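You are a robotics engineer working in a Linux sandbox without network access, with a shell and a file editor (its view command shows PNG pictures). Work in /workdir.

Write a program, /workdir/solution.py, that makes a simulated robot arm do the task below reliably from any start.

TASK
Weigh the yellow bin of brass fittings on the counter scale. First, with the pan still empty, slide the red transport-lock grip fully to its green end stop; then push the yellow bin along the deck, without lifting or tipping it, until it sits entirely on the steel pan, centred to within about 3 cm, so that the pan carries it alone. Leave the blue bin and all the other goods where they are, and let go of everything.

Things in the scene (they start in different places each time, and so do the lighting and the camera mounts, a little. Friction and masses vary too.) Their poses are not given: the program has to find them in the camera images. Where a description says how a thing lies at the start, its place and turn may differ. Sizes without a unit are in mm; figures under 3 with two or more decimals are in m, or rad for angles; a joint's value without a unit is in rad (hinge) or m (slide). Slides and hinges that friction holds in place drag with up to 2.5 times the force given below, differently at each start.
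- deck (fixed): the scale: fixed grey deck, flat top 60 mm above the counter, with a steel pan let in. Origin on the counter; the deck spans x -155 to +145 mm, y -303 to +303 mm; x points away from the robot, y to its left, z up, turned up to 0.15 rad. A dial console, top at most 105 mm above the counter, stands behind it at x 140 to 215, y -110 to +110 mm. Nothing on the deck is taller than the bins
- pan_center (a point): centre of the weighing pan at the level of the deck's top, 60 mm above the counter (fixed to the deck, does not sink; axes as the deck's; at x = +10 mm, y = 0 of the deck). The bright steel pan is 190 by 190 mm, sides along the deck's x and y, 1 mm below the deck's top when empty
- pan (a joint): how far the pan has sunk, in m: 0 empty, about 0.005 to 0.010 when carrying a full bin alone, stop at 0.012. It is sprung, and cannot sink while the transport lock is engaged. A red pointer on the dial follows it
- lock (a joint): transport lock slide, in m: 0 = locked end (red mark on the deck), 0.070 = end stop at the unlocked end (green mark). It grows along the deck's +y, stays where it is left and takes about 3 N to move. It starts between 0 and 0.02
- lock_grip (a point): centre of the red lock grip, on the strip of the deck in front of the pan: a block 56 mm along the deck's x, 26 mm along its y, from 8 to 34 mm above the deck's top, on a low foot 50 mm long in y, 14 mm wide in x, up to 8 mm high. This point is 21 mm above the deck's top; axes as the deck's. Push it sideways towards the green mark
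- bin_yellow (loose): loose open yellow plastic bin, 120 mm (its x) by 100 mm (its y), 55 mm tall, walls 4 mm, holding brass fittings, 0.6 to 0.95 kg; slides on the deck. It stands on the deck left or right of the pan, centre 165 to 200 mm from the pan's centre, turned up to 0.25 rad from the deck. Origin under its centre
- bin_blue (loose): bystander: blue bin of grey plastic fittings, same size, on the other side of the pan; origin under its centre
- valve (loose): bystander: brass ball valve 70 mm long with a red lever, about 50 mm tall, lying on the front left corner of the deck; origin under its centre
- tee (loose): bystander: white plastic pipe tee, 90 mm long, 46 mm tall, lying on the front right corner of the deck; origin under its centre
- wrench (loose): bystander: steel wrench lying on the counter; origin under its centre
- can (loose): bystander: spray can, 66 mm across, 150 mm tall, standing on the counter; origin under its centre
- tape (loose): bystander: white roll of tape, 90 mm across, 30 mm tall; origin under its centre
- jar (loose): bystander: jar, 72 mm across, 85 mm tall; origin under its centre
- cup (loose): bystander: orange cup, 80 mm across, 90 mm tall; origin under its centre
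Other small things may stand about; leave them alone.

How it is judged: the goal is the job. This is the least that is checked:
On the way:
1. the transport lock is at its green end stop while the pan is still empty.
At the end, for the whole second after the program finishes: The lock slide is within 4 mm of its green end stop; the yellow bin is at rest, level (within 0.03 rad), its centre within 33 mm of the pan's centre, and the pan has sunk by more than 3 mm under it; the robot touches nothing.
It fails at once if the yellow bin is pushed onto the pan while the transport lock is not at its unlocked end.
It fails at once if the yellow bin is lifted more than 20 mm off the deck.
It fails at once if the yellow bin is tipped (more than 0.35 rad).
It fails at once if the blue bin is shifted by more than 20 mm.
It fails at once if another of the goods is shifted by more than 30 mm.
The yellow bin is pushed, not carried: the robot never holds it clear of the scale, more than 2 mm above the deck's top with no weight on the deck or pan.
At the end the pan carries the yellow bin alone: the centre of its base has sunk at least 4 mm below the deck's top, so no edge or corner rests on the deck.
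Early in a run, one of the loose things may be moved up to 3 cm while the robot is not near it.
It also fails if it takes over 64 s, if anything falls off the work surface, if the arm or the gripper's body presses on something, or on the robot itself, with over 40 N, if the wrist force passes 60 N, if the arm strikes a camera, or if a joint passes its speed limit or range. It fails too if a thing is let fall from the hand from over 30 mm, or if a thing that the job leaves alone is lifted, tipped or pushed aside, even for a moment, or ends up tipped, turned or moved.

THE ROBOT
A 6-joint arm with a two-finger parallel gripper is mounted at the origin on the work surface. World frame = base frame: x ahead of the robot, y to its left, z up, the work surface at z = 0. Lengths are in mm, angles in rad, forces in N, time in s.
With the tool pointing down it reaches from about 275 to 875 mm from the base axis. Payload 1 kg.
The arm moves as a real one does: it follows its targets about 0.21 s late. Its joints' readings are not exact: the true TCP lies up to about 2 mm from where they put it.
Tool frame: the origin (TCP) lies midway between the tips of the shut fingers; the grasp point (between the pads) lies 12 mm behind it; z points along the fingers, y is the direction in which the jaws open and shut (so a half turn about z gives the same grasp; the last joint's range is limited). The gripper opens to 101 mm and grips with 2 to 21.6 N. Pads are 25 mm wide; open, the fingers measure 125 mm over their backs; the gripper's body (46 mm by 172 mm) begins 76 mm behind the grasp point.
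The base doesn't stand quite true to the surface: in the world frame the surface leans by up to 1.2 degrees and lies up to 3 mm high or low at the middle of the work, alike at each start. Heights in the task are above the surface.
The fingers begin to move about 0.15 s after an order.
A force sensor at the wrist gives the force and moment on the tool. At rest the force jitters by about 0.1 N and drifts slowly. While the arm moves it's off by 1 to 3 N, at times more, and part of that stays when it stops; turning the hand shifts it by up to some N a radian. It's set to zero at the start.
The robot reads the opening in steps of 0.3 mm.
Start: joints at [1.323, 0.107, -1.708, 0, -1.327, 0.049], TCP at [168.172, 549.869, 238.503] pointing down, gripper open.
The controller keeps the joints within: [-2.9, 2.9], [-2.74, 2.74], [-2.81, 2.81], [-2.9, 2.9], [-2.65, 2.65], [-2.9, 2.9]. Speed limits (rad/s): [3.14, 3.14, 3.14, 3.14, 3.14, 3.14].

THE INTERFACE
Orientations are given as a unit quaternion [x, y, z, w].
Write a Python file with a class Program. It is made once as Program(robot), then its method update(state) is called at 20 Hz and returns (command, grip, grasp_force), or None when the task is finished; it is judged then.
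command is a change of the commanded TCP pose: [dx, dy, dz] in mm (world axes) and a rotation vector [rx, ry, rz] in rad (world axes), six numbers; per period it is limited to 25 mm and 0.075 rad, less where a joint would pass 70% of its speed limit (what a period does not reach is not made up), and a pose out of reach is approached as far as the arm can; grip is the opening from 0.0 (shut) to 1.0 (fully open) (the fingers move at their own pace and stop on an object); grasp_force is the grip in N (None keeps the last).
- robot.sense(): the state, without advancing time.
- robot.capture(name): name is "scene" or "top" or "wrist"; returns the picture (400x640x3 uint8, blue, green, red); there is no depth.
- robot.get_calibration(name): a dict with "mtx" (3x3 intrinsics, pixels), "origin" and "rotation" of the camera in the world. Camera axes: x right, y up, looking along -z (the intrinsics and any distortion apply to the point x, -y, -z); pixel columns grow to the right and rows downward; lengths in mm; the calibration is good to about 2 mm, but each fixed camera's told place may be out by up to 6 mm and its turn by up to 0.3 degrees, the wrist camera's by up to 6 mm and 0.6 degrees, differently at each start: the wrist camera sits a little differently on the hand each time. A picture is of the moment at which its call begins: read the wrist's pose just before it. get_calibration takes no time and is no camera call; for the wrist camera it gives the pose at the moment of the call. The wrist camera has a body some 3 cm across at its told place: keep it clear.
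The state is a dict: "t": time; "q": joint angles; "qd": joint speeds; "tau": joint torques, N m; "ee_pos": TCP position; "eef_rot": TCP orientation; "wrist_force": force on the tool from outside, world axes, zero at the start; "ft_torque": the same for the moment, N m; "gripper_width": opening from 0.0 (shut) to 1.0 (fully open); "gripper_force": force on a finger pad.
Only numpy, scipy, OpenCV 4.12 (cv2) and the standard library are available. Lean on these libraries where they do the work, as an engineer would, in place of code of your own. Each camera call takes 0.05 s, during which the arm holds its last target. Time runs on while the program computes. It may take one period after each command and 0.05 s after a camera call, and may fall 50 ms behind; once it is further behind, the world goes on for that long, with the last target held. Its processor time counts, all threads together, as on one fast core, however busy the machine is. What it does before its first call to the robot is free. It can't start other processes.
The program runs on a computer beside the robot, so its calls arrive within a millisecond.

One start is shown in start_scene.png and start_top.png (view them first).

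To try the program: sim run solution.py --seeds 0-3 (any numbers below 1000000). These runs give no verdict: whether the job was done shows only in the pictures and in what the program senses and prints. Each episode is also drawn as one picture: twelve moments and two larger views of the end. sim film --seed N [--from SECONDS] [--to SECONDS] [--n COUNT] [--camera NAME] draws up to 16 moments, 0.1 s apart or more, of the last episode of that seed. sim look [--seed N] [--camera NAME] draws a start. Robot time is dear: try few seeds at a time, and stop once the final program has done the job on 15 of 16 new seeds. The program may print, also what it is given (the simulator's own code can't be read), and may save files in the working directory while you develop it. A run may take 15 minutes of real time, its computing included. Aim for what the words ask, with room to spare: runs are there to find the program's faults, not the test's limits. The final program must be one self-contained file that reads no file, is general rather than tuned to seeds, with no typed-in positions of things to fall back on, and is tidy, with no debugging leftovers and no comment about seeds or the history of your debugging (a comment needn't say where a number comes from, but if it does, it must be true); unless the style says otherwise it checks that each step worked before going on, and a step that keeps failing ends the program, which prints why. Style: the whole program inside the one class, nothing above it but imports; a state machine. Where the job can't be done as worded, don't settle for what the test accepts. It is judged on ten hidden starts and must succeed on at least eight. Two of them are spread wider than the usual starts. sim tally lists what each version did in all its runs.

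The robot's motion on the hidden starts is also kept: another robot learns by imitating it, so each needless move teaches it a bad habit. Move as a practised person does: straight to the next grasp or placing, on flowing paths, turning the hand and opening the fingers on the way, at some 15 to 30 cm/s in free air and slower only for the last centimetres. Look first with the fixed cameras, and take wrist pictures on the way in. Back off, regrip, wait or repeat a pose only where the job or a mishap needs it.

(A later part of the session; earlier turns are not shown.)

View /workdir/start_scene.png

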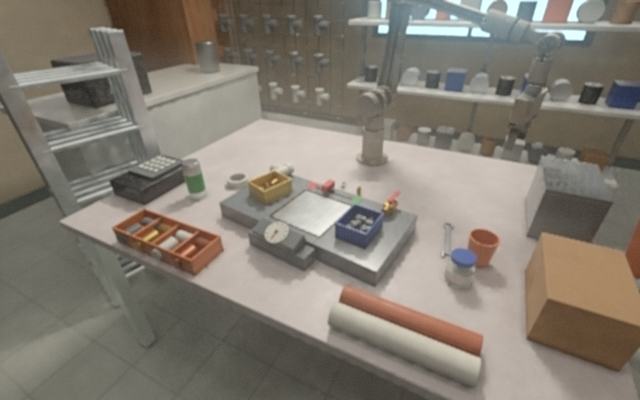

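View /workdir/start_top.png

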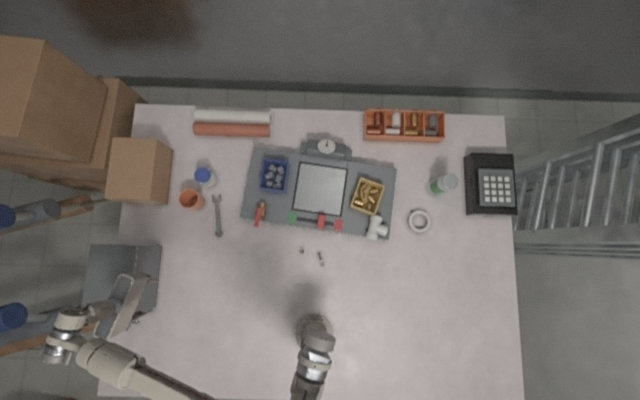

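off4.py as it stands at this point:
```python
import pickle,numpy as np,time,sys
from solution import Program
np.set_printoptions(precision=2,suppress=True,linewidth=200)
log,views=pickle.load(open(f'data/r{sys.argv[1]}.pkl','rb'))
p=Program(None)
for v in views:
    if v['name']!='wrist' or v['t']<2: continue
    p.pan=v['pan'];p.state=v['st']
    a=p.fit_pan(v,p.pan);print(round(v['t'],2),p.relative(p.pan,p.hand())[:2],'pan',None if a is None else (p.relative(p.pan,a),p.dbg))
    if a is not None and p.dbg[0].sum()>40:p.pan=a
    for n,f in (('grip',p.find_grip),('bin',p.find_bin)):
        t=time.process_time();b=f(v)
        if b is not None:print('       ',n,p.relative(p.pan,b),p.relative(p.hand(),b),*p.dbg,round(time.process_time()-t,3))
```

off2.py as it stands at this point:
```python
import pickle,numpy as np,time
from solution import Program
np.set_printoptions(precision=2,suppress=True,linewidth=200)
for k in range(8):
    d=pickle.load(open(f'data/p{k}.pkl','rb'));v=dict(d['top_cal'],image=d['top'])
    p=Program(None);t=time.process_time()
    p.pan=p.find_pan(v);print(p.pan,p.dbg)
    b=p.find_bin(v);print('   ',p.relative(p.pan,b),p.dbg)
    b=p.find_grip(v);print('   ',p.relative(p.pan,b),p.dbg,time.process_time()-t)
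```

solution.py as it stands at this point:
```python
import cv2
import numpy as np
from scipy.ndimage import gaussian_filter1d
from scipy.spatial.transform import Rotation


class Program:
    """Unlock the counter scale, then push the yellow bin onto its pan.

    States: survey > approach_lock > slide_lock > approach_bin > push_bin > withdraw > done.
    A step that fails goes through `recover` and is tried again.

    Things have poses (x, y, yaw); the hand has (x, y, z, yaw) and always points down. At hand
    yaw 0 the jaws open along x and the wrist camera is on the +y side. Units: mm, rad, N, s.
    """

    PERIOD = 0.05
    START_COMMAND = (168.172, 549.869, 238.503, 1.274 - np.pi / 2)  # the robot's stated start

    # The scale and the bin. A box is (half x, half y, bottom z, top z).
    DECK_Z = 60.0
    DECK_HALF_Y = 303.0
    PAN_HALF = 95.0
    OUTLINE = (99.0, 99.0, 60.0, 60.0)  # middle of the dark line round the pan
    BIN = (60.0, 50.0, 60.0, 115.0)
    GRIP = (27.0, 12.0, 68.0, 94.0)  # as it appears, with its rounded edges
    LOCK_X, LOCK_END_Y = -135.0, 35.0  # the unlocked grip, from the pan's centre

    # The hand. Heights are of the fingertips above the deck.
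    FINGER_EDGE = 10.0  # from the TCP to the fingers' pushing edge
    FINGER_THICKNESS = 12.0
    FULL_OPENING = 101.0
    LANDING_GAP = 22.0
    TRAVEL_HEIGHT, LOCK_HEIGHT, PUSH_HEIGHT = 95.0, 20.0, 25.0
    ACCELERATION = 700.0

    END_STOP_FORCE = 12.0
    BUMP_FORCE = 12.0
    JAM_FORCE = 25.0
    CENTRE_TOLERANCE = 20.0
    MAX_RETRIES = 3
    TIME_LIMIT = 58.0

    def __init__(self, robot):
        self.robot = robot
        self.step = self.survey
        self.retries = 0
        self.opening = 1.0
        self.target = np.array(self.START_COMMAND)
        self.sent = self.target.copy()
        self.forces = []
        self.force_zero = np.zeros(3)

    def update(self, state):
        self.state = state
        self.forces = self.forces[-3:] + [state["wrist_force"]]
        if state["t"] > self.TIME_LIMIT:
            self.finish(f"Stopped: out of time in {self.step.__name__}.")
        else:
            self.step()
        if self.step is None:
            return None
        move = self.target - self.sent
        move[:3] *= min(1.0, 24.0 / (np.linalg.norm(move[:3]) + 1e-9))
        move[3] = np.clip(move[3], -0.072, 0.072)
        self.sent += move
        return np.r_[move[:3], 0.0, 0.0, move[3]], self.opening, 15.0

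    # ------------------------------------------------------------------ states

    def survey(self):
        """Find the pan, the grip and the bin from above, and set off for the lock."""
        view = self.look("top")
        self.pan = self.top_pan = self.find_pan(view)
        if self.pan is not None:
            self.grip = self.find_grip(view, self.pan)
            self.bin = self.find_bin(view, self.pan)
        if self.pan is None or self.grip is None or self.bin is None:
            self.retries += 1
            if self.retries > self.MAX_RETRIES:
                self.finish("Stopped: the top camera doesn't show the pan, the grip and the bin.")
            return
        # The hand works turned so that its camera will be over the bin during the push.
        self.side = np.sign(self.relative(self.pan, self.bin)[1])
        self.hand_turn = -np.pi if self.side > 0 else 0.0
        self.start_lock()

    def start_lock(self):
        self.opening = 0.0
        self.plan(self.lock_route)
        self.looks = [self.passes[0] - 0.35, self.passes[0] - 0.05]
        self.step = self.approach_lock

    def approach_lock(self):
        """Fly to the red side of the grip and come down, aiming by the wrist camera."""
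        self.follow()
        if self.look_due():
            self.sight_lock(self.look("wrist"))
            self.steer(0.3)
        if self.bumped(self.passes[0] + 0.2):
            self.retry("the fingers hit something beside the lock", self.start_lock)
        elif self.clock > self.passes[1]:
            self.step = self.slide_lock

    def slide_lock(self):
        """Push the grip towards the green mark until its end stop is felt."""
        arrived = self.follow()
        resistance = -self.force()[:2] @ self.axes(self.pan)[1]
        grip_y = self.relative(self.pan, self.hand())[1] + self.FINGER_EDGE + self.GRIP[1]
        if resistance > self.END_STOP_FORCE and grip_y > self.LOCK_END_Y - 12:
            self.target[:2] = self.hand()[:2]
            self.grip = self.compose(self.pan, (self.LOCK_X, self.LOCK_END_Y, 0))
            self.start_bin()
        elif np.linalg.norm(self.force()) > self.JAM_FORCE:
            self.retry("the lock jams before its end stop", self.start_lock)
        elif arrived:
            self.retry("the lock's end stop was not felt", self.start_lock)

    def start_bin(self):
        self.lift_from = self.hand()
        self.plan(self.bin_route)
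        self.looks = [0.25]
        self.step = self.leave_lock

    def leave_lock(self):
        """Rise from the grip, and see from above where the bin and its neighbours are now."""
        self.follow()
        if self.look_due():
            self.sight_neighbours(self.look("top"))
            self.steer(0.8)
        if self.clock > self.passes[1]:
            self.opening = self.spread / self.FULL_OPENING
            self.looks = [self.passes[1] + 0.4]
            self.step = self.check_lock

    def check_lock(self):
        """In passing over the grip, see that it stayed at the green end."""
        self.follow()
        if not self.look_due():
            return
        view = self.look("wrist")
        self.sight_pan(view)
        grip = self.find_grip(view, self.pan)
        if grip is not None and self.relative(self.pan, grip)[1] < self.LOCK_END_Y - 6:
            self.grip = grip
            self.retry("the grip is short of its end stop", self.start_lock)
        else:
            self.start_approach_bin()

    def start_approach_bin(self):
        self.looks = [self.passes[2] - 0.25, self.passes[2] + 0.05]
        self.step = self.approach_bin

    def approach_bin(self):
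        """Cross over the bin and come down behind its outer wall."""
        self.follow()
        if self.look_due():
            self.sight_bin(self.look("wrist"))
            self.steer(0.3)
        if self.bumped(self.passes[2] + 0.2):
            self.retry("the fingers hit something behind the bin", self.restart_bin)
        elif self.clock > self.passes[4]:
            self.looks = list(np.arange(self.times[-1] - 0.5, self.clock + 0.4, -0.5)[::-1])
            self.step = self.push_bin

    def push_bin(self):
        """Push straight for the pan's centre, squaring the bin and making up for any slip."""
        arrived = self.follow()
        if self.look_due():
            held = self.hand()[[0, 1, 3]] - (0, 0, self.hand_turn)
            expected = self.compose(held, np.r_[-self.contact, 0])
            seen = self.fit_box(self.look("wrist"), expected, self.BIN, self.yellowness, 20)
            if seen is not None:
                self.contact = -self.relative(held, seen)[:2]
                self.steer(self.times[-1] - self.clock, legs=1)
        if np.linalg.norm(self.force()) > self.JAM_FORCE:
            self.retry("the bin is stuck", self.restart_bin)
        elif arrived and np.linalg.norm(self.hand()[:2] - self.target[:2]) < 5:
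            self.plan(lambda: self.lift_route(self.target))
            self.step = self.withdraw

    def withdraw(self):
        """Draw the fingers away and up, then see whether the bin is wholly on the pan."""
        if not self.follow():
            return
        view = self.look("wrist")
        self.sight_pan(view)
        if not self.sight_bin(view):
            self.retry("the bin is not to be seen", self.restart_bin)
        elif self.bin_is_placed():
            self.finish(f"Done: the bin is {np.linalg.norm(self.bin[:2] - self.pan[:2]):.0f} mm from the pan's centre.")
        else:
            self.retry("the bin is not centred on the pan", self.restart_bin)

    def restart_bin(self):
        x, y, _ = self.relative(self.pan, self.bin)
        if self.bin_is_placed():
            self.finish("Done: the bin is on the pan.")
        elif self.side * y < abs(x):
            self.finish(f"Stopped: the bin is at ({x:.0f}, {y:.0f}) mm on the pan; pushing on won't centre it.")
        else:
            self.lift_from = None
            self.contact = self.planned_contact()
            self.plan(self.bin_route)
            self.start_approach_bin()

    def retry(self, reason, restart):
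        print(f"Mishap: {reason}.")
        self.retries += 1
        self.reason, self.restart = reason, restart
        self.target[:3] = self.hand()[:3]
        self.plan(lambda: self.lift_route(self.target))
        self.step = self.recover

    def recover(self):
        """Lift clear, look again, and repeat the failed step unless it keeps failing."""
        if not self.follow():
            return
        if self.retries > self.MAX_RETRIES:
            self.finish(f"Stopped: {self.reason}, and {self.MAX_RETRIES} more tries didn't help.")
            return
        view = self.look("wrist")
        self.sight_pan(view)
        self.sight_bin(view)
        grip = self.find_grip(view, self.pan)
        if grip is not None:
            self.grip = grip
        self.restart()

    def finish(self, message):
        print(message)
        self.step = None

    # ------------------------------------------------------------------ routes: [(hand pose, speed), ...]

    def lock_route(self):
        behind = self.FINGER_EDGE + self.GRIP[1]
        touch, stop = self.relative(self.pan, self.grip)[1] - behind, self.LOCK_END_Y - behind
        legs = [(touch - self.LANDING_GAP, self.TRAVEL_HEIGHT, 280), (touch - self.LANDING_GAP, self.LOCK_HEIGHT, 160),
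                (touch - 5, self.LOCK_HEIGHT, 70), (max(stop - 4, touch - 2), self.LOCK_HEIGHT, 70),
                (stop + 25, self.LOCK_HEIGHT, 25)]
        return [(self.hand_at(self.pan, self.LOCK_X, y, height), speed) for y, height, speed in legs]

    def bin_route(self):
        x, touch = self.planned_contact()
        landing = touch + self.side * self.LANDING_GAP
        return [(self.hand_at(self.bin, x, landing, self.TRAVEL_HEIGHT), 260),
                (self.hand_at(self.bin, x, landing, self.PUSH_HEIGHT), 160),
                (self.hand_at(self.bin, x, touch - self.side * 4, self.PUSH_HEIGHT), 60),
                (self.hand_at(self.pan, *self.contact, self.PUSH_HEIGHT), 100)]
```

```bash
cd /workdir; cat > solution.py <<'E'
import cv2
import numpy as np
from scipy.ndimage import gaussian_filter1d
from scipy.spatial.transform import Rotation


class Program:
    """Unlock the counter scale, then push the yellow bin onto its pan.

    States: survey > approach_lock > slide_lock > leave_lock > check_lock > approach_bin >
    push_bin > withdraw. A step that fails goes through `recover` and is tried again.

    Things have poses (x, y, yaw); the hand has (x, y, z, yaw) and always points down. At hand
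    yaw 0 the jaws open along x and the wrist camera is on the +y side. Units: mm, rad, N, s.
    """

    PERIOD = 0.05
    START_COMMAND = (168.172, 549.869, 238.503, 1.274 - np.pi / 2)  # the robot's stated start

    # The scale and the bin. A box is (half x, half y, bottom z, top z).
    DECK_Z = 60.0
    DECK_HALF_Y = 303.0
    PAN_HALF = 95.0
    OUTLINE = (99.0, 99.0, 60.0, 60.0)  # middle of the dark line round the pan
    BIN = (60.0, 50.0, 60.0, 115.0)
    GRIP = (27.0, 12.0, 68.0, 94.0)  # as it appears, with its rounded edges
    LOCK_X, LOCK_END_Y = -135.0, 35.0  # the unlocked grip, from the pan's centre

    # The hand. Heights are of the fingertips above the deck.
    FINGER_EDGE = 10.0  # from the TCP to the fingers' pushing edge
    FINGER_THICKNESS = 12.0
    FULL_OPENING = 101.0
    LANDING_GAP = 22.0
    TRAVEL_HEIGHT, LOCK_HEIGHT, PUSH_HEIGHT = 95.0, 20.0, 25.0
    ACCELERATION = 700.0

    END_STOP_FORCE = 12.0
    BUMP_FORCE = 12.0
    JAM_FORCE = 25.0
    CENTRE_TOLERANCE = 25.0
    MAX_RETRIES = 3
    TIME_LIMIT = 58.0

    def __init__(self, robot):
        self.robot = robot
        self.step = self.survey
        self.retries = 0
        self.opening = 1.0
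        self.stance = (-37.0, 40.0)  # the fingers' backs along the bin's wall, from its middle
        self.target = np.array(self.START_COMMAND)
        self.sent = self.target.copy()
        self.forces = []
        self.force_zero = np.zeros(3)

    def update(self, state):
        self.state = state
        self.forces = self.forces[-3:] + [state["wrist_force"]]
        if state["t"] > self.TIME_LIMIT:
            self.finish(f"Stopped: out of time in {self.step.__name__}.")
        else:
            self.step()
        if self.step is None:
            return None
        move = self.target - self.sent
        move[:3] *= min(1.0, 24.0 / (np.linalg.norm(move[:3]) + 1e-9))
        move[3] = np.clip(move[3], -0.072, 0.072)
        self.sent += move
        return np.r_[move[:3], 0.0, 0.0, move[3]], self.opening, 15.0

    # ---------------------------------------------------------------- states

    def survey(self):
        """Find the pan, the grip and the bin from above, and set off for the lock."""
        view = self.look("top")
        self.pan = self.top_pan = self.find_pan(view)
        if self.pan is not None:
            self.grip = self.find_grip(view, self.pan)
            self.bin = self.find_bin(view, self.pan)
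        if self.pan is None or self.grip is None or self.bin is None:
            self.retries += 1
            if self.retries > self.MAX_RETRIES:
                self.finish("Stopped: the top camera doesn't show the pan, the grip and the bin.")
            return
        # The hand works turned so that its camera will be over the bin during the push.
        self.side = np.sign(self.relative(self.pan, self.bin)[1])
        self.hand_turn = -np.pi if self.side > 0 else 0.0
        self.start_lock()

    def approach_lock(self):
        """Fly to the red side of the grip and come down, aiming by the wrist camera."""
        self.follow()
        if self.look_due():
            self.sight_lock(self.look("wrist"))
            self.steer(0.3)
        if self.bumped():
            self.retry("the fingers hit something beside the lock", self.start_lock)
        elif self.clock > self.passes["touch"]:
            self.step = self.slide_lock

    def slide_lock(self):
        """Push the grip towards the green mark until its end stop is felt."""
        arrived = self.follow()
        along = self.axes(self.pan)[1]
        grip_y = self.relative(self.pan, self.hand())[1] + self.FINGER_EDGE + self.GRIP[1]
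        if -self.force()[:2] @ along > self.END_STOP_FORCE and grip_y > self.LOCK_END_Y - 12:
            self.grip = self.compose(self.pan, (self.LOCK_X, self.LOCK_END_Y, 0))
            self.target[:2] = self.hand()[:2]
            lift = self.lift_route(-8 * along)
            self.contact = self.planned_contact()
            self.plan(lambda: lift + self.bin_route())
            self.step = self.leave_lock
        elif np.linalg.norm(self.force()) > self.JAM_FORCE:
            self.retry("the lock jams before its end stop", self.start_lock)
        elif arrived:
            self.retry("the lock's end stop was not felt", self.start_lock)

    def leave_lock(self):
        """While rising from the grip, see where the bin and its neighbours are by now."""
        self.follow()
        if self.clock > self.passes["back"]:
            self.sight_neighbours(self.look("top"))
            self.contact = self.planned_contact()
            self.steer(0.8)
            self.step = self.check_lock

    def check_lock(self):
        """In passing over the grip, see that it is at the green end."""
        self.follow()
        if self.clock < self.passes["up"] + 0.3:
            return
        view = self.look("wrist")
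        self.sight_pan(view)
        grip = self.find_grip(view, self.pan)
        if grip is not None and self.relative(self.pan, grip)[1] < self.LOCK_END_Y - 6:
            self.grip = grip
            self.retry("the grip is short of its end stop", self.start_lock)
        else:
            self.start_bin()

    def approach_bin(self):
        """Cross over the bin and come down behind its outer wall."""
        self.follow()
        if self.look_due():
            self.sight_bin(self.look("wrist"))
            self.steer(0.3)
        if self.bumped():
            self.retry("the fingers hit something behind the bin", self.restart_bin)
        elif self.clock > self.passes["touch"]:
            self.looks = sorted(np.arange(self.passes["end"] - 0.5, self.clock + 0.4, -0.5))
            self.step = self.push_bin

    def push_bin(self):
        """Push straight for the pan's centre, squaring the bin and making up for any slip."""
        arrived = self.follow()
        if self.look_due():
            self.sight_contact(self.look("wrist"))
            self.steer(self.passes["end"] - self.clock)
        if np.linalg.norm(self.force()) > self.JAM_FORCE:
            self.retry("the bin is stuck", self.restart_bin)
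        elif arrived and np.linalg.norm(self.hand()[:2] - self.target[:2]) < 5:
            lift = self.lift_route(15 * self.side * self.axes(self.pan)[1])
            self.plan(lambda: lift)
            self.step = self.withdraw

    def withdraw(self):
        """Draw the fingers away and up, then see whether the bin is wholly on the pan."""
        if not self.follow():
            return
        view = self.look("wrist")
        self.sight_pan(view)
        if not self.sight_bin(view):
            self.retry("the bin is not to be seen", self.check_again)
        elif self.bin_is_placed():
            miss = np.linalg.norm(self.bin[:2] - self.pan[:2])
            self.finish(f"Done: the bin is on the pan, {miss:.0f} mm from its centre.")
        else:
            self.retry("the bin is not centred on the pan", self.restart_bin)

    def recover(self):
        """Lift clear, look again, and repeat the failed step unless it keeps failing."""
        if not self.follow():
            return
        if self.retries > self.MAX_RETRIES:
            self.finish(f"Stopped after {self.MAX_RETRIES} retries: {self.reason}.")
            return
        view = self.look("wrist")
        self.sight_pan(view)
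        self.sight_bin(view)
        self.restart()

    # ---------------------------------------------------------------- transitions and checks

    def start_lock(self):
        self.opening = 0.0
        self.plan(self.lock_route)
        self.looks = [self.passes["above"] - 0.35, self.passes["above"] - 0.05]
        self.step = self.approach_lock

    def start_bin(self):
        self.opening = (self.stance[1] - self.stance[0] - 2 * self.FINGER_THICKNESS) / self.FULL_OPENING
        self.looks = [self.passes["above"] - 0.2, self.passes["above"] + 0.1]
        self.step = self.approach_bin

    def restart_bin(self):
        x, y, _ = self.relative(self.pan, self.bin)
        if self.bin_is_placed():
            self.check_again()
        elif self.side * y < abs(x):
            self.finish(f"Stopped: the bin is ({x:.0f}, {y:.0f}) mm off centre, which pushing on won't mend.")
        else:
            self.contact = self.planned_contact()
            self.plan(self.bin_route)
            self.start_bin()

    def check_again(self):
        self.step = self.withdraw

    def retry(self, reason, restart):
        print(f"Mishap: {reason}.")
        self.retries += 1
        self.reason, self.restart = reason, restart
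        self.target[:3] = self.hand()[:3]
        force = self.force()[:2]
        lift = self.lift_route(4 * force / max(np.linalg.norm(force), self.BUMP_FORCE))
        self.plan(lambda: lift)
        self.step = self.recover

    def finish(self, message):
        print(message)
        self.step = None

    def force(self):
        return self.state["wrist_force"] - self.force_zero

    def bumped(self):
        """Zero the force sensor until the hand starts down; from then on, watch it."""
        if self.clock < self.passes["above"] + 0.15:
            self.force_zero = np.mean(self.forces, axis=0)
        return np.linalg.norm(self.force()) > self.BUMP_FORCE

    def bin_is_placed(self):
        pose = self.relative(self.pan, self.bin)
        reach = abs(pose[:2]) + self.BIN[:2] @ abs(self.axes(pose))
        return np.linalg.norm(pose[:2]) < self.CENTRE_TOLERANCE and reach.max() < self.PAN_HALF - 4

    # ---------------------------------------------------------------- routes: lists of (name, hand pose, speed)

    def lock_route(self):
        behind = self.FINGER_EDGE + self.GRIP[1]
        touch, stop = self.relative(self.pan, self.grip)[1] - behind, self.LOCK_END_Y - behind
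        legs = [("above", touch - self.LANDING_GAP, self.TRAVEL_HEIGHT, 280),
                ("down", touch - self.LANDING_GAP, self.LOCK_HEIGHT, 160),
                ("touch", touch - 4, self.LOCK_HEIGHT, 65),
                ("near", max(stop - 4, touch - 2), self.LOCK_HEIGHT, 65),
                ("end", stop + 25, self.LOCK_HEIGHT, 25)]
        return [(name, self.hand_at(self.pan, self.LOCK_X, y, height), speed) for name, y, height, speed in legs]

    def bin_route(self):
        x, touch = self.planned_contact()
        landing = touch + self.side * self.LANDING_GAP
        return [("above", self.hand_at(self.bin, x, landing, self.TRAVEL_HEIGHT), 260),
                ("down", self.hand_at(self.bin, x, landing, self.PUSH_HEIGHT), 160),
                ("touch", self.hand_at(self.bin, x, touch, self.PUSH_HEIGHT), 60),
                ("end", self.hand_at(self.pan, *self.contact, self.PUSH_HEIGHT), 100)]

    def lift_route(self, back_off):
        back = self.target + np.r_[back_off, 5, 0]
        up = np.r_[back[:2], max(self.DECK_Z + self.TRAVEL_HEIGHT, back[2] + 5), back[3]]
        return [("back", back, 100), ("up", up, 200)]

    def planned_contact(self):
        """Where the TCP is to be, in the bin's frame, while it pushes."""
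        return np.array([np.mean(self.stance), self.side * (self.BIN[1] + self.FINGER_EDGE)])

    # ---------------------------------------------------------------- motion

    def hand(self):
        x_axis = Rotation.from_quat(self.state["eef_rot"]).apply([1, 0, 0])
        lag = np.arctan2(-x_axis[0], x_axis[1]) - self.target[3]
        return np.r_[self.state["ee_pos"], self.target[3] + (lag + np.pi) % (2 * np.pi) - np.pi]

    def hand_at(self, frame, x, y, height):
        return np.r_[self.compose(frame, (x, y, 0))[:2], self.DECK_Z + height, frame[2] + self.hand_turn]

    def trace(self):
        """Sample the route with its corners rounded: poses, speed caps, and each corner's index."""
        names, poses, speeds = zip(*self.route())
        corners = np.array((self.origin,) + poses)
        lengths = np.linalg.norm(np.diff(corners[:, :3], axis=0), axis=1)
        share = np.minimum(0.49, 50 / (lengths + 1e-9))
        u = np.linspace(0, 1, 31)[1:, None]
        points, caps, index = [corners[0]], [speeds[0]], {}
        for i, corner in enumerate(poses):
            last = i == len(poses) - 1
            enter = corner if last else corner + share[i] * (corners[i] - corner)
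            points += list(points[-1] + u * (enter - points[-1]))
            caps += [speeds[i]] * len(u)
            index[names[i]] = len(points) - 1
            if not last:
                leave = corner + share[i + 1] * (corners[i + 2] - corner)
                points += list((1 - u) ** 2 * enter + 2 * u * (1 - u) * corner + u ** 2 * leave)
                caps += list(np.linspace(speeds[i], speeds[i + 1], len(u)))
                index[names[i]] += len(u) // 2
        return np.array(points), np.array(caps, float), index

    def plan(self, route):
        """Time a route from the present target, within its speed caps and the acceleration limit."""
        self.route, self.origin = route, self.target.copy()
        self.path, speed, index = self.trace()
        steps = np.diff(self.path[:, :3], axis=0)
        ds = np.linalg.norm(steps, axis=1) + 1e-9
        bend = 2 * np.linalg.norm(np.diff(steps / ds[:, None], axis=0), axis=1) / (ds[1:] + ds[:-1])
        speed[1:-1] = np.minimum(speed[1:-1], np.sqrt(1.5 * self.ACCELERATION / (bend + 1e-9)))
        speed[[0, -1]] = 0.0
        gain = 2 * self.ACCELERATION * ds
        for i in range(len(ds)):
            speed[i + 1] = min(speed[i + 1], np.sqrt(speed[i] ** 2 + gain[i]))
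        for i in reversed(range(len(ds))):
            speed[i] = min(speed[i], np.sqrt(speed[i + 1] ** 2 + gain[i]))
        self.times = np.r_[0, np.cumsum(2 * ds / (speed[1:] + speed[:-1]))]
        self.passes = {name: self.times[i] for name, i in index.items()}
        self.clock, self.followed_at = 0.0, self.state["t"]

    def steer(self, span):
        """Blend the rest of the path, over `span` seconds, into the route the latest sightings give."""
        blend = np.clip((self.times - self.clock) / max(span, self.PERIOD), 0, 1)
        self.path += blend[:, None] * (self.trace()[0] - self.path)

    def follow(self):
        """Move the target on along the path; True once it is at the end."""
        self.clock += min(self.state["t"] - self.followed_at, 2 * self.PERIOD)
        self.followed_at = self.state["t"]
        self.target = np.array([np.interp(self.clock, self.times, column) for column in self.path.T])
        return self.clock >= self.times[-1]

    def look_due(self):
        due = bool(self.looks) and self.clock >= self.looks[0]
        if due:
            self.looks.pop(0)
        return due

    # ---------------------------------------------------------------- plane geometry

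    @staticmethod
    def axes(pose):
        """Rows: the pose's x and y directions."""
        c, s = np.cos(pose[-1]), np.sin(pose[-1])
        return np.array([[c, s], [-s, c]])

    def relative(self, frame, pose):
        return np.r_[self.axes(frame) @ (pose[:2] - frame[:2]), pose[-1] - frame[-1]]

    def compose(self, frame, pose):
        return np.r_[frame[:2] + np.array(pose[:2]) @ self.axes(frame), frame[-1] + pose[-1]]

    @staticmethod
    def grid(x_range, y_range, cell):
        xs, ys = (np.arange(low, high + 0.1, cell) for low, high in (x_range, y_range))
        return np.stack(np.meshgrid(xs, ys, indexing="ij"), axis=-1)

    # ---------------------------------------------------------------- sightings: pictures update the poses

    def sight_pan(self, view):
        pan = self.fit_outline(view, self.pan)
        if pan is not None:
            self.pan = pan

    def sight_lock(self, view):
        """The grip's shift is the whole scale's; the pan's outline, if in view, gives it better."""
        grip = self.find_grip(view, self.pan)
        if grip is not None:
            self.pan = self.pan + np.r_[grip[:2] - self.grip[:2], 0]
            self.grip = grip
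        self.sight_pan(view)

    def sight_bin(self, view):
        pose = self.find_bin(view, self.pan)
        if pose is not None:
            self.bin = pose
        return pose is not None

    def sight_contact(self, view):
        """Measure where the bin stands against the pushing fingers."""
        frame = self.hand()[[0, 1, 3]] - (0, 0, self.hand_turn)
        pose = self.fit_box(view, self.compose(frame, np.r_[-self.contact, 0]), self.BIN, self.yellowness, 20)
        if pose is not None:
            self.contact = -self.relative(frame, pose)[:2]

    def sight_neighbours(self, view):
        """From the top camera: the bin, and how far to the front a finger can land behind it."""
        pose = self.find_bin(view, self.top_pan)
        if pose is None:
            return
        on_deck = self.relative(self.top_pan, pose)
        self.bin = self.compose(self.pan, on_deck)
        bare_deck = self.grid((100, 125), (130, 270), 4) * (1, self.side)
        deck_level = np.median(self.brightness(self.sample(view, self.top_pan, bare_deck, self.DECK_Z)[0]))
        lane = self.grid((-60, 0), (self.BIN[1] + 12, self.BIN[1] + 50), 2) * (1, self.side)
        colour = self.sample(view, pose, lane, self.DECK_Z + 35)[0]
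        goods = (self.brightness(colour) > deck_level + 0.22) | (self.yellowness(colour) + self.redness(colour) > 25)
        goods &= abs((lane @ self.axes(on_deck))[..., 1] + on_deck[1]) < self.DECK_HALF_Y - 18
        edge = lane[goods.sum(axis=1) >= 3, 0, 0].max(initial=-60)
        self.stance = (np.clip(edge + 18, -37, -18), self.stance[1])

    # ---------------------------------------------------------------- vision

    def look(self, camera):
        view = dict(self.robot.get_calibration(camera))
        view["image"] = self.robot.capture(camera)
        return view

    def sample(self, view, frame, xy, z):
        """Colours at a 2-D array of points given in `frame` at height z, and which are in view."""
        world = np.empty(xy.shape[:-1] + (3,))
        world[..., :2], world[..., 2] = xy @ self.axes(frame) + frame[:2], z
        rays = (world - view["origin"]) @ Rotation.from_quat(view["rotation"]).as_matrix() * (1, -1, -1)
        pixels = ((rays @ view["mtx"].T)[..., :2] / np.maximum(rays[..., 2:], 1.0)).astype(np.float32)
        colour = cv2.remap(view["image"], pixels, None, cv2.INTER_LINEAR, borderMode=cv2.BORDER_REPLICATE)
        height, width = view["image"].shape[:2]
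        return colour.astype(np.float32), ((pixels >= 0) & (pixels <= (width - 1, height - 1))).all(axis=-1)

    @staticmethod
    def brightness(bgr):
        return np.log(bgr.mean(axis=-1) + 10)

    @staticmethod
    def yellowness(bgr):
        return np.maximum(bgr[..., 1:].min(axis=-1) - bgr[..., 0], 0)

    @staticmethod
    def redness(bgr):
        return np.maximum(bgr[..., 2] - bgr[..., :2].max(axis=-1), 0)

    def find_pan(self, view):
        cells = self.grid((180, 960), (-480, 480), 4)
        light = self.brightness(self.sample(view, np.zeros(3), cells, self.DECK_Z)[0])
        lines = np.minimum(cv2.morphologyEx(light, cv2.MORPH_BLACKHAT, np.ones((5, 5))), 0.4)
        guess = self.match(lines, cells, self.OUTLINE, np.arange(-0.36, 0.37, 0.04), filled=False)
        return self.fit_outline(view, guess)

    def find_bin(self, view, pan):
        cells = self.grid((-168, 168), (-360, 360), 4)
        colour, seen = self.sample(view, pan, cells, self.BIN[3])
        yellow = np.clip(self.yellowness(colour) - 10, 0, 25) * seen
        guess = self.match(yellow, cells, self.BIN, np.arange(-0.48, 0.49, 0.08), filled=True)
        return self.fit_box(view, self.compose(pan, guess), self.BIN, self.yellowness, 22)

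    def find_grip(self, view, pan):
        cells = self.grid((self.LOCK_X - 16, self.LOCK_X + 16), (-62, 62), 1)
        colour, seen = self.sample(view, pan, cells, self.GRIP[3])
        red = np.convolve((self.redness(colour) * seen).mean(axis=0), np.ones(27), "same")
        guess = self.compose(pan, (self.LOCK_X, cells[0, red.argmax(), 1], 0))
        return self.fit_box(view, guess, self.GRIP, self.redness, 16)

    def match(self, picture, cells, box, turns, filled):
        """The pose at which a box's plan, filled or in outline, best matches a top-down picture."""
        cell = cells[1, 0, 0] - cells[0, 0, 0]
        reach = int(np.hypot(*box[:2]) / cell) + 2
        candidates = []
        for turn in turns:
            corners = np.array([[1, 1], [1, -1], [-1, -1], [-1, 1]]) * box[:2] @ self.axes([turn])
            polygon = [np.int32((corners[:, ::-1] / cell + reach) * 16)]
            shape = np.zeros((2 * reach + 1, 2 * reach + 1), np.float32)
            if filled:
                cv2.fillPoly(shape, polygon, 1, shift=4)
            else:
                cv2.polylines(shape, polygon, True, 1, shift=4)
            shape = cv2.GaussianBlur(shape, (3, 3), 0) / shape.sum()
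            _, score, _, (column, row) = cv2.minMaxLoc(cv2.matchTemplate(picture, shape, cv2.TM_CCOEFF))
            candidates.append((score, *cells[row + reach, column + reach], turn))
        return np.array(max(candidates)[1:])

    def fit_outline(self, view, guess):
        def dark_line(colour):
            light = gaussian_filter1d(self.brightness(colour), 3, axis=1)
            return np.minimum(np.roll(light, 14, axis=1), np.roll(light, -14, axis=1)) - light

        return self.fit(view, guess, self.OUTLINE, dark_line, 0.1, 20)

    def fit_box(self, view, guess, box, hue, reach):
        def colour_edge(colour):
            return -gaussian_filter1d(hue(colour), 4, axis=1, order=1)

        return self.fit(view, guess, box, colour_edge, 0.4, reach)

    def fit(self, view, pose, box, response, threshold, reach):
        """Fit a box's silhouette to the peaks of `response` across its sides; None if it doesn't fit.

        Besides the pose this solves for a small error in the camera's height, which stays
        corrected in `view`.
        """
        count, margin = 20, 14
        normals = np.repeat([[1.0, 0], [0, 1], [-1, 0], [0, -1]], count, axis=0)
        along = np.tile(np.linspace(-0.85, 0.85, count), 4)[:, None]
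        points = (normals + along * normals[:, ::-1]) * box[:2]
        levers = (points[:, 0] * normals[:, 1] - points[:, 1] * normals[:, 0]) / 100
        prior = np.diag([0.01, 0.01, 0.01, 0.5])
        trial = dict(view)
        for search in (reach, 7):
            eye = self.axes(pose) @ (trial["origin"][:2] - pose[:2])
            facing = ((eye - points) * normals).sum(axis=1)
            z = np.where(facing > 0, box[2], box[3])  # a wall that faces the camera shows its foot
            offsets = 0.5 * np.arange(-2 * search - margin, 2 * search + margin + 1)
            colour, seen = self.sample(trial, pose, points[:, None] + offsets[:, None] * normals[:, None], z[:, None])
            strength = (response(colour) * seen)[:, margin:-margin]
            found = strength.max(axis=1) > threshold
            gaps = offsets[margin:-margin][strength.argmax(axis=1)]
            jacobian = np.c_[normals, levers, -facing / (trial["origin"][2] - z)]
            change = np.zeros(4)
            for scale in (12, 8, 4, 3, 2, 1.5, 1.5, 1.5):
                weighted = jacobian.T * found / (1 + ((jacobian @ change - gaps) / scale) ** 2)
                change = np.linalg.solve(weighted @ jacobian + prior, weighted @ gaps)
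            pose = self.compose(pose, change[:3] / (1, 1, 100))
            trial["origin"] = trial["origin"] - (0, 0, change[3])
        agree = (found & (abs(jacobian @ change - gaps) < 3.5)).reshape(4, count).sum(axis=1)
        if np.sort(agree)[1] < 7 or agree.sum() < 36:
            return None
        view["origin"] = trial["origin"]
        return pose
E
cat > off2.py <<'E'
import pickle,numpy as np,time,glob,cv2
from solution import Program
np.set_printoptions(precision=2,suppress=True,linewidth=200)
V=[]
for k in range(8):
    d=pickle.load(open(f'data/p{k}.pkl','rb'));V.append(dict(d['top_cal'],image=d['top']))
for f in sorted(glob.glob('pics/look_*'),key=lambda f:int(f[10:-4]))[1:]: V.append(dict(V[5],image=cv2.imread(f)))
for k,v in enumerate(V):
    v=dict(v);p=Program(None);t=time.process_time()
    p.pan=p.top_pan=p.find_pan(v)
    if p.pan is None: print(k,'NO PAN');continue
    b=p.find_bin(v,p.pan);g=p.find_grip(v,p.pan)
    if b is None or g is None: print(k,'NONE',b,g);continue
    p.side=np.sign(p.relative(p.pan,b)[1]);p.sight_neighbours(v)
    print(k,k+92,p.pan,p.relative(p.pan,b),p.relative(p.pan,g),p.stance[0],round(time.process_time()-t,2))
E
python3 off2.py
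cat > off4.py <<'E'
import pickle,numpy as np,time,sys
from solution import Program
np.set_printoptions(precision=2,suppress=True,linewidth=200)
for run in sys.argv[1:]:
  log,views=pickle.load(open(f'data/r{run}.pkl','rb'))
  p=Program(None);ref=log[-1]['pan'];print('run',run)
  for v in views:
    if v['name']!='wrist' or v['t']<1.5: continue
    p.pan=v['pan'];p.state=v['st']
    if 'origin0' in v:v['origin']=v['origin0']
    z=v['origin'][2]
    a=p.fit_outline(v,p.pan);s=f"{v['t']:5.2f} {v['step']:13s} {p.relative(ref,p.hand())[:2].round()} pan {None if a is None else p.relative(ref,a)} dz {z-v['origin'][2]:.1f}"
    if a is not None:p.pan=a
    for n,f in (('grip',p.find_grip),('bin',p.find_bin)):
        w=dict(v);b=f(w,p.pan)
        if b is not None:s+=f" | {n} {p.relative(p.pan,b)} inhand {p.relative(p.hand(),b)[:2].round(1)} dz {z-w['origin'][2]:.1f}"
    print(s)
E
python3 off4.py 0
```

```text
0 92 [ 552.96 -106.66   -0.15] [   3.59 -165.58    0.11] [-132.9   -27.56    0.01] -37.0 0.11
1 93 [571.62   2.19   0.14] [   1.87 -192.52   -0.06] [-132.53  -17.39   -0.01] -37.0 0.17
2 94 [ 567.94 -113.2     0.02] [  12.45 -192.14   -0.16] [-134.34  -22.08    0.  ] -37.0 0.07
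3 95 [563.95 -36.64  -0.13] [  14.43 -177.59   -0.16] [-133.56  -19.1    -0.03] -18.0 0.07
4 96 [590.11 -87.56  -0.12] [  -7.37 -177.32   -0.23] [-133.58  -23.01   -0.01] -37.0 0.07
5 97 [593.38 -32.26  -0.07] [-16.77 176.26  -0.22] [-133.13  -19.27   -0.04] -37.0 0.07
6 98 [594.64  39.52  -0.08] [  13.79 -179.58    0.15] [-132.78  -17.18    0.01] -37.0 0.07
7 99 [570.65 -36.43  -0.03] [ 19.53 183.27  -0.07] [-132.67  -16.57    0.01] -37.0 0.07
8 100 [549.02 -75.7   -0.13] [ 17.97 182.25   0.2 ] [-134.96  -26.1     0.02] -37.0 0.06
9 101 [627.06 -12.98  -0.  ] [  21.55 -189.04   -0.06] [-134.55  -31.24    0.02] -37.0 0.06
10 102 [607.99 -30.4   -0.05] [  25.25 -186.5     0.04] [-130.21  -30.52    0.  ] -18.0 0.07
11 103 [588.39  94.98   0.12] [ 14.28 169.71   0.08] [-134.71  -13.05   -0.02] -18.0 0.07
12 104 [594.95  80.1   -0.13] [ -5.12 187.77  -0.04] [-134.9   -25.29    0.03] -37.0 0.07
13 105 [631.36  43.28  -0.02] [   9.47 -184.25    0.01] [-132.51  -29.62   -0.  ] -37.0 0.06
14 106 [588.67 -18.79   0.01] [ 21.52 170.21  -0.16] [-131.04  -19.37    0.  ] -37.0 0.06
15 107 [569.71  -6.26   0.06] [ -12.27 -168.37    0.24] [-131.87  -30.21   -0.01] -37.0 0.06
16 108 [529.99  99.68  -0.09] [  -1.12 -174.92    0.2 ] [-133.96  -20.92   -0.  ] -37.0 0.06
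17 109 [594.33 -22.6   -0.09] [  3.01 169.24  -0.  ] [-133.02  -30.82    0.01] -37.0 0.06
18 110 [587.31  -7.42  -0.01] [ -6.5  191.74   0.09] [-132.31  -13.81    0.02] -37.0 0.06
19 111 [ 555.74 -129.18    0.05] [  9.16 166.69   0.24] [-132.68  -18.79   -0.01] -37.0 0.06
20 112 [591.28  77.84  -0.17] [-15.82 180.98  -0.11] [-132.35  -14.36   -0.01] -37.0 0.06
21 113 [582.62   7.92  -0.1 ] [ -14.88 -172.92    0.19] [-134.03  -25.37   -0.01] -37.0 0.06
22 114 [581.22 -75.33   0.03] [  2.84 186.23   0.03] [-136.74  -16.99    0.02] -37.0 0.06
23 115 [628.8  -68.7    0.09] [  -5.54 -185.4    -0.05] [-134.7   -24.32    0.  ] -37.0 0.07
24 116 [609.02 -23.21   0.15] [  -6.92 -180.73    0.02] [-136.09  -23.66   -0.  ] -37.0 0.07
25 117 [534.02 -12.34  -0.05] [ -12.58 -175.95   -0.06] [-132.94  -13.01   -0.03] -37.0 0.07
26 118 [571.77 119.06  -0.06] [  -1.64 -167.61    0.21] [-135.17  -31.57   -0.01] -37.0 0.07
27 119 [595.94 -85.14  -0.13] [  4.32 168.5   -0.23] [-136.56  -21.53    0.03] -37.0 0.07
28 120 [608.01 -57.21   0.05] [  3.29 181.43  -0.06] [-132.52  -30.66    0.  ] -37.0 0.07
29 121 [552.38  39.36   0.03] [  -9.28 -191.93   -0.06] [-131.97  -23.42   -0.03] -37.0 0.07
30 122 [ 553.41 -145.33   -0.08] [ 14.91 179.19  -0.22] [-132.34  -14.63    0.  ] -37.0 0.06
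31 123 [ 579.79 -133.55   -0.11] [  16.84 -169.69   -0.11] [-132.36  -23.46   -0.02] -37.0 0.06
run 0
 1.75 to_lock       [-321.  273.] pan None dz 0.0
 2.20 to_lock       [-265.  176.] pan None dz 0.0
 2.65 to_lock       [-211.   79.] pan [6.14 4.12 0.02] dz -5.7 | grip [-136.03  -20.77    0.  ] inhand [ 85.6 -94.8] dz -6.9
 3.10 to_lock       [-157.  -16.] pan [5.3  4.06 0.02] dz -4.6 | grip [-136.73  -21.31   -0.05] inhand [25.7 -3.4] dz -4.8
 3.55 to_lock       [-134.  -55.] pan None dz 0.0 | grip [-131.42  -18.3     0.02] inhand [ 2.2 36.8] dz -3.9
 4.00 to_lock       [-132.  -34.] pan None dz 0.0 | grip [-131.05  -16.96    0.02] inhand [ 1.4 17.3] dz -3.2
 4.45 to_lock       [-132.  -10.] pan [5.14 3.47 0.02] dz -5.1 | grip [-136.32    2.17   -0.01] inhand [ 0.7 13.5] dz -3.9
 4.90 slide         [-132.    6.] pan [5.6  3.42 0.01] dz -8.2 | grip [-136.76   17.21    0.01] inhand [ 0.7 13.4] dz -4.5
 5.35 slide         [-132.   12.] pan None dz 0.0 | grip [-131.33   25.85    0.01] inhand [ 0.7 13.4] dz -4.0
 5.80 slide         [-132.   18.] pan None dz 0.0 | grip [-131.35   31.88    0.01] inhand [ 0.7 13.4] dz -4.1
 6.25 slide         [-132.   24.] pan None dz 0.0 | grip [-131.36   37.23    0.01] inhand [ 0.7 13.3] dz -4.1
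 6.70 slide         [-132.   27.] pan None dz 0.0 | grip [-131.28   37.13    0.01] inhand [ 0.7 10.3] dz -4.0
 7.15 slide         [-132.   33.] pan None dz 0.0 | grip [-131.28   37.25    0.01] inhand [0.6 4.5] dz -3.9
 7.60 push          [-132.   37.] pan None dz 0.0 | grip [-131.25   37.02    0.01] inhand [0.5 0.5] dz -3.9
 8.05 push          [-133.   27.] pan [5.7  3.9  0.02] dz -4.3 | grip [-136.95   32.87   -0.02] inhand [0.7 7.5] dz -6.8
 8.50 push          [-103.  -35.] pan [3.92 3.86 0.02] dz -4.2 | grip [-135.87   36.25   -0.01] inhand [-32.4  70.9] dz -6.3
 8.95 push          [ -60. -125.] pan [3.76 3.61 0.01] dz -5.1 | bin [  15.31 -179.68   -0.15] inhand [ 85.2 -43.9] dz -2.7
 9.40 push          [ -16. -214.] pan None dz 0.0 | bin [  19.57 -175.     -0.15] inhand [30.1 43.6] dz -1.0
 9.85 push          [   4. -254.] pan None dz 0.0 | bin [  19.28 -175.35   -0.14] inhand [ 2.7 80.6] dz -1.7
10.30 push          [   6. -243.] pan None dz 0.0 | bin [  19.39 -175.36   -0.14] inhand [ 2.1 68.6] dz -1.9
10.75 push          [  10. -221.] pan None dz 0.0 | bin [  22.43 -159.43   -0.15] inhand [ 2.5 63.2] dz -1.8
11.20 push          [  10. -194.] pan None dz 0.0 | bin [  21.22 -131.57   -0.13] inhand [ 2.5 63.1] dz -2.2
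11.65 push          [   8. -163.] pan None dz 0.0 | bin [  17.81 -100.96   -0.11] inhand [ 2.5 63.1] dz -2.5
12.10 push          [   6. -131.] pan None dz 0.0 | bin [ 13.78 -68.79  -0.07] inhand [ 2.5 63. ] dz -3.8
12.55 push          [   4. -100.] pan None dz 0.0 | bin [  9.13 -36.76  -0.04] inhand [ 2.7 63.1] dz -7.1
13.00 leave         [  2. -68.] pan [3.88 1.65 0.02] dz -8.9 | bin [ 2.08 -6.68 -0.03] inhand [ 3.1 62.8] dz -9.8
13.45 leave         [  2. -62.] pan [4.52 0.96 0.02] dz -10.6 | bin [ 0.53  4.99 -0.01] inhand [ 3.5 68. ] dz -10.7
13.90 leave         [  2. -76.] pan [3.66 2.15 0.02] dz -9.2 | grip [-137.91   37.85   -0.02] inhand [-137.1  113.4] dz -8.5 | bin [ 1.18  3.37 -0.01] inhand [ 2.6 81.5] dz -11.0
14.35 leave         [  1. -78.] pan [3.71 2.14 0.02] dz -9.5 | grip [-137.51   37.81   -0.02] inhand [-135.9  115.7] dz -8.4 | bin [ 1.24  3.41 -0.01] inhand [ 3.5 84. ] dz -10.5
14.55 end           [  1. -79.] pan [3.74 2.17 0.02] dz -9.4 | grip [-137.58   37.63   -0.02] inhand [-135.6  115.8] dz -8.6 | bin [ 1.19  3.41 -0.01] inhand [ 3.8 84.1] dz -10.5
```

```bash
cd /workdir; cat >> off2.py <<'E'
print()
o=[]
for k,v in enumerate(V):
    v=dict(v);p=Program(None);p.pan=p.find_pan(v);b=p.find_bin(v,p.pan);s=np.sign(p.relative(p.pan,b)[1])
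    lv=np.median(p.brightness(p.sample(v,p.pan,p.grid((100,125),(130,270),4)*(1,s),60)[0]))
    c=p.sample(v,b,p.grid((-120,60),(62,100),2)*(1,s),95)[0]
    B=np.sort(p.brightness(c)-lv,axis=1)[:,-3];C=np.sort(p.yellowness(c)+p.redness(c),axis=1)[:,-3]
    print(k,int(s),(B[::6]*100).astype(int),C[::6].astype(int))
E
python3 off2.py | tail -32
```

```text
0 -1 [ 18  32  18 -14   4   3  -1  -6  -9 -11 -11 -13 -15 -14 -14 -12] [4 3 2 0 0 0 4 6 7 8 7 8 7 7 6 3]
1 -1 [ 33   3 -14  -7  -2   0   0   0   0   0   0   1   2   5   9   8] [5 3 0 0 0 0 1 1 3 3 3 3 3 2 2 1]
2 -1 [ 34  15  30  -2 -16 -15 -18 -17 -21 -25 -24 -23 -21  -4  -2  -1] [5 4 4 2 0 3 7 6 6 6 6 6 7 6 5 4]
3 -1 [63 62 65 47 32 34 34 34 34 33 31 31 31 31 30 30] [4 4 4 2 1 1 1 0 1 1 0 1 0 1 0 0]
4 -1 [ 46  46  45  40  47  22 -30 -27 -28 -31 -29 -25 -23 -24 -22 -10] [2 2 2 2 2 3 3 3 3 3 4 4 3 3 2 0]
5 1 [43 40 28 20  9  7  7  8  7  8  7  7  7  5  4  4] [1 0 0 0 0 0 0 1 1 0 1 0 0 0 0 0]
6 -1 [-6 -6 -6 -4 -4 -4 -2 -2 -2 -3 -5 -5 -5 -3 -2 -2] [0 0 0 0 0 0 0 1 0 0 0 0 0 0 0 0]
7 1 [33 27 21 20 17 16 17 18 17 17 17 17 17 16 18 18] [0 0 0 0 0 0 0 1 1 1 1 1 0 1 0 0]
8 1 [ 5 10 10 10 11 11 11 13 12 11 13 11 11 10 11 12] [48 35 11  0  0  0  2  3  3  2  3  3  3  2  2  3]
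9 -1 [14 16  4  5  5  6  5  4  4  3  4  3  4  2  3  3] [0 0 0 0 0 0 1 2 1 1 1 1 1 1 1 1]
10 -1 [19 22 23 24 22 23 23 23 22 23 21 19 16 15 14 12] [1 1 1 2 1 2 3 3 4 4 4 3 3 3 2 1]
11 1 [31 34 33 32 32 31 30 28 26 23 21 20 19 17 15 15] [45 20  6  2  1  1  2  4  3  3  4  4  4  4  4  3]
12 1 [ 0 -3 -2 -1 -2 -5 -6 -7 -8 -7 -6 -5 -4 -6 -6 -4] [0 0 0 0 0 1 6 7 6 7 7 6 7 6 5 3]
13 -1 [16 -9 -5 -4 -1 -2 -3 -3 -2 -3 -3 -3 -3 -1 -1 -1] [2 0 0 0 0 0 1 3 3 2 1 1 0 0 0 0]
14 1 [15 14 13 12 12 11 10  9  8  7  6  7  6  4  5  3] [0 0 0 0 0 0 0 0 0 0 0 0 0 0 0 0]
15 -1 [19  9 11  0  0  0  0  1  0  1  1  1  1  1  0  0] [2 1 0 0 0 0 0 1 2 1 2 2 2 2 2 0]
16 -1 [-10  -8  -9  -7  -8  -8  -8  -6  -7  -6  -6  -6  -4  -4  -4  -3] [0 0 0 0 0 0 0 0 0 0 0 0 0 0 0 0]
17 1 [-1  0  1  2  2  2  2  2  0  0  0  1  0  0  0  0] [45 28  4  0  0  0  0  0  1  0  0  0  0  0  0  0]
18 1 [ -9  -8  -9  -9 -11 -10  -6  -8  -7  -6  -8 -10  -8  -7  -2   0] [8 6 1 0 0 1 3 3 3 4 4 4 4 4 2 1]
19 1 [-1  5 14 -5  1  2  2  2  0  0  0  0  0  0  0  0] [69 56 38 10  0  0  0  2  2  1  1  2  2  1  1  0]
20 1 [  3   0   0  -6 -10  -9  -8 -10  -9  -8  -7  -6  -5  -4  -4  -3] [10 10  5  2  2  3  3  4  5  4  4  3  2  3  3  1]
21 -1 [20  6  6  8  7  7  7  6  7  7  6  6  5  5  5  5] [1 0 0 0 0 0 0 0 0 0 0 0 0 0 0 0]
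22 1 [0 2 2 3 4 5 6 7 6 6 6 5 5 5 6 8] [0 0 0 0 0 0 2 2 3 3 2 2 1 0 0 0]
23 -1 [30 36 -8  1  2 -6 -8 -7 -6 -6 -6 -6 -4 -4 -4 -4] [2 2 1 0 0 0 2 2 2 1 3 2 1 1 1 0]
24 -1 [39 21  0  2  3  1  1  1  0  0  0  0  0  0 -1 -3] [ 6  4  2  2  1  3  6  7  9  9 10 10 10 10 10  7]
25 -1 [20 28 27 21 21 -7 -6 -6 -4 -4 -2 -2 -3 -1  0  0] [4 4 3 2 1 0 0 1 1 2 3 1 0 1 1 0]
26 -1 [-16   0   0   0   0  -1 -14 -18 -23 -26 -26 -24 -22 -13 -12 -11] [1 0 0 0 0 1 4 5 6 6 5 5 5 5 4 3]
27 1 [4 5 7 6 6 5 3 4 4 3 3 3 5 2 4 3] [0 0 0 0 0 0 0 0 1 1 1 0 0 1 0 0]
28 1 [5 4 5 6 4 4 4 3 3 3 4 3 3 3 2 1] [0 0 0 0 0 0 0 0 1 2 2 2 2 0 0 0]
29 -1 [29 42 16 -8 -6 -6 -7 -5 -6 -6 -5 -4 -3 -2  0  0] [4 3 1 0 0 1 2 2 2 3 3 2 2 1 1 1]
30 1 [18 16 12  4  0  0  0  0  0  2  3  3  4  4  3  4] [3 2 1 0 0 0 0 0 0 0 0 0 0 0 0 0]
31 -1 [35 37 28 -2  0  0  0  0  0  0 -1 -2  0  0  0  1] [3 3 2 0 0 2 4 5 5 6 5 6 4 3 2 0]
```

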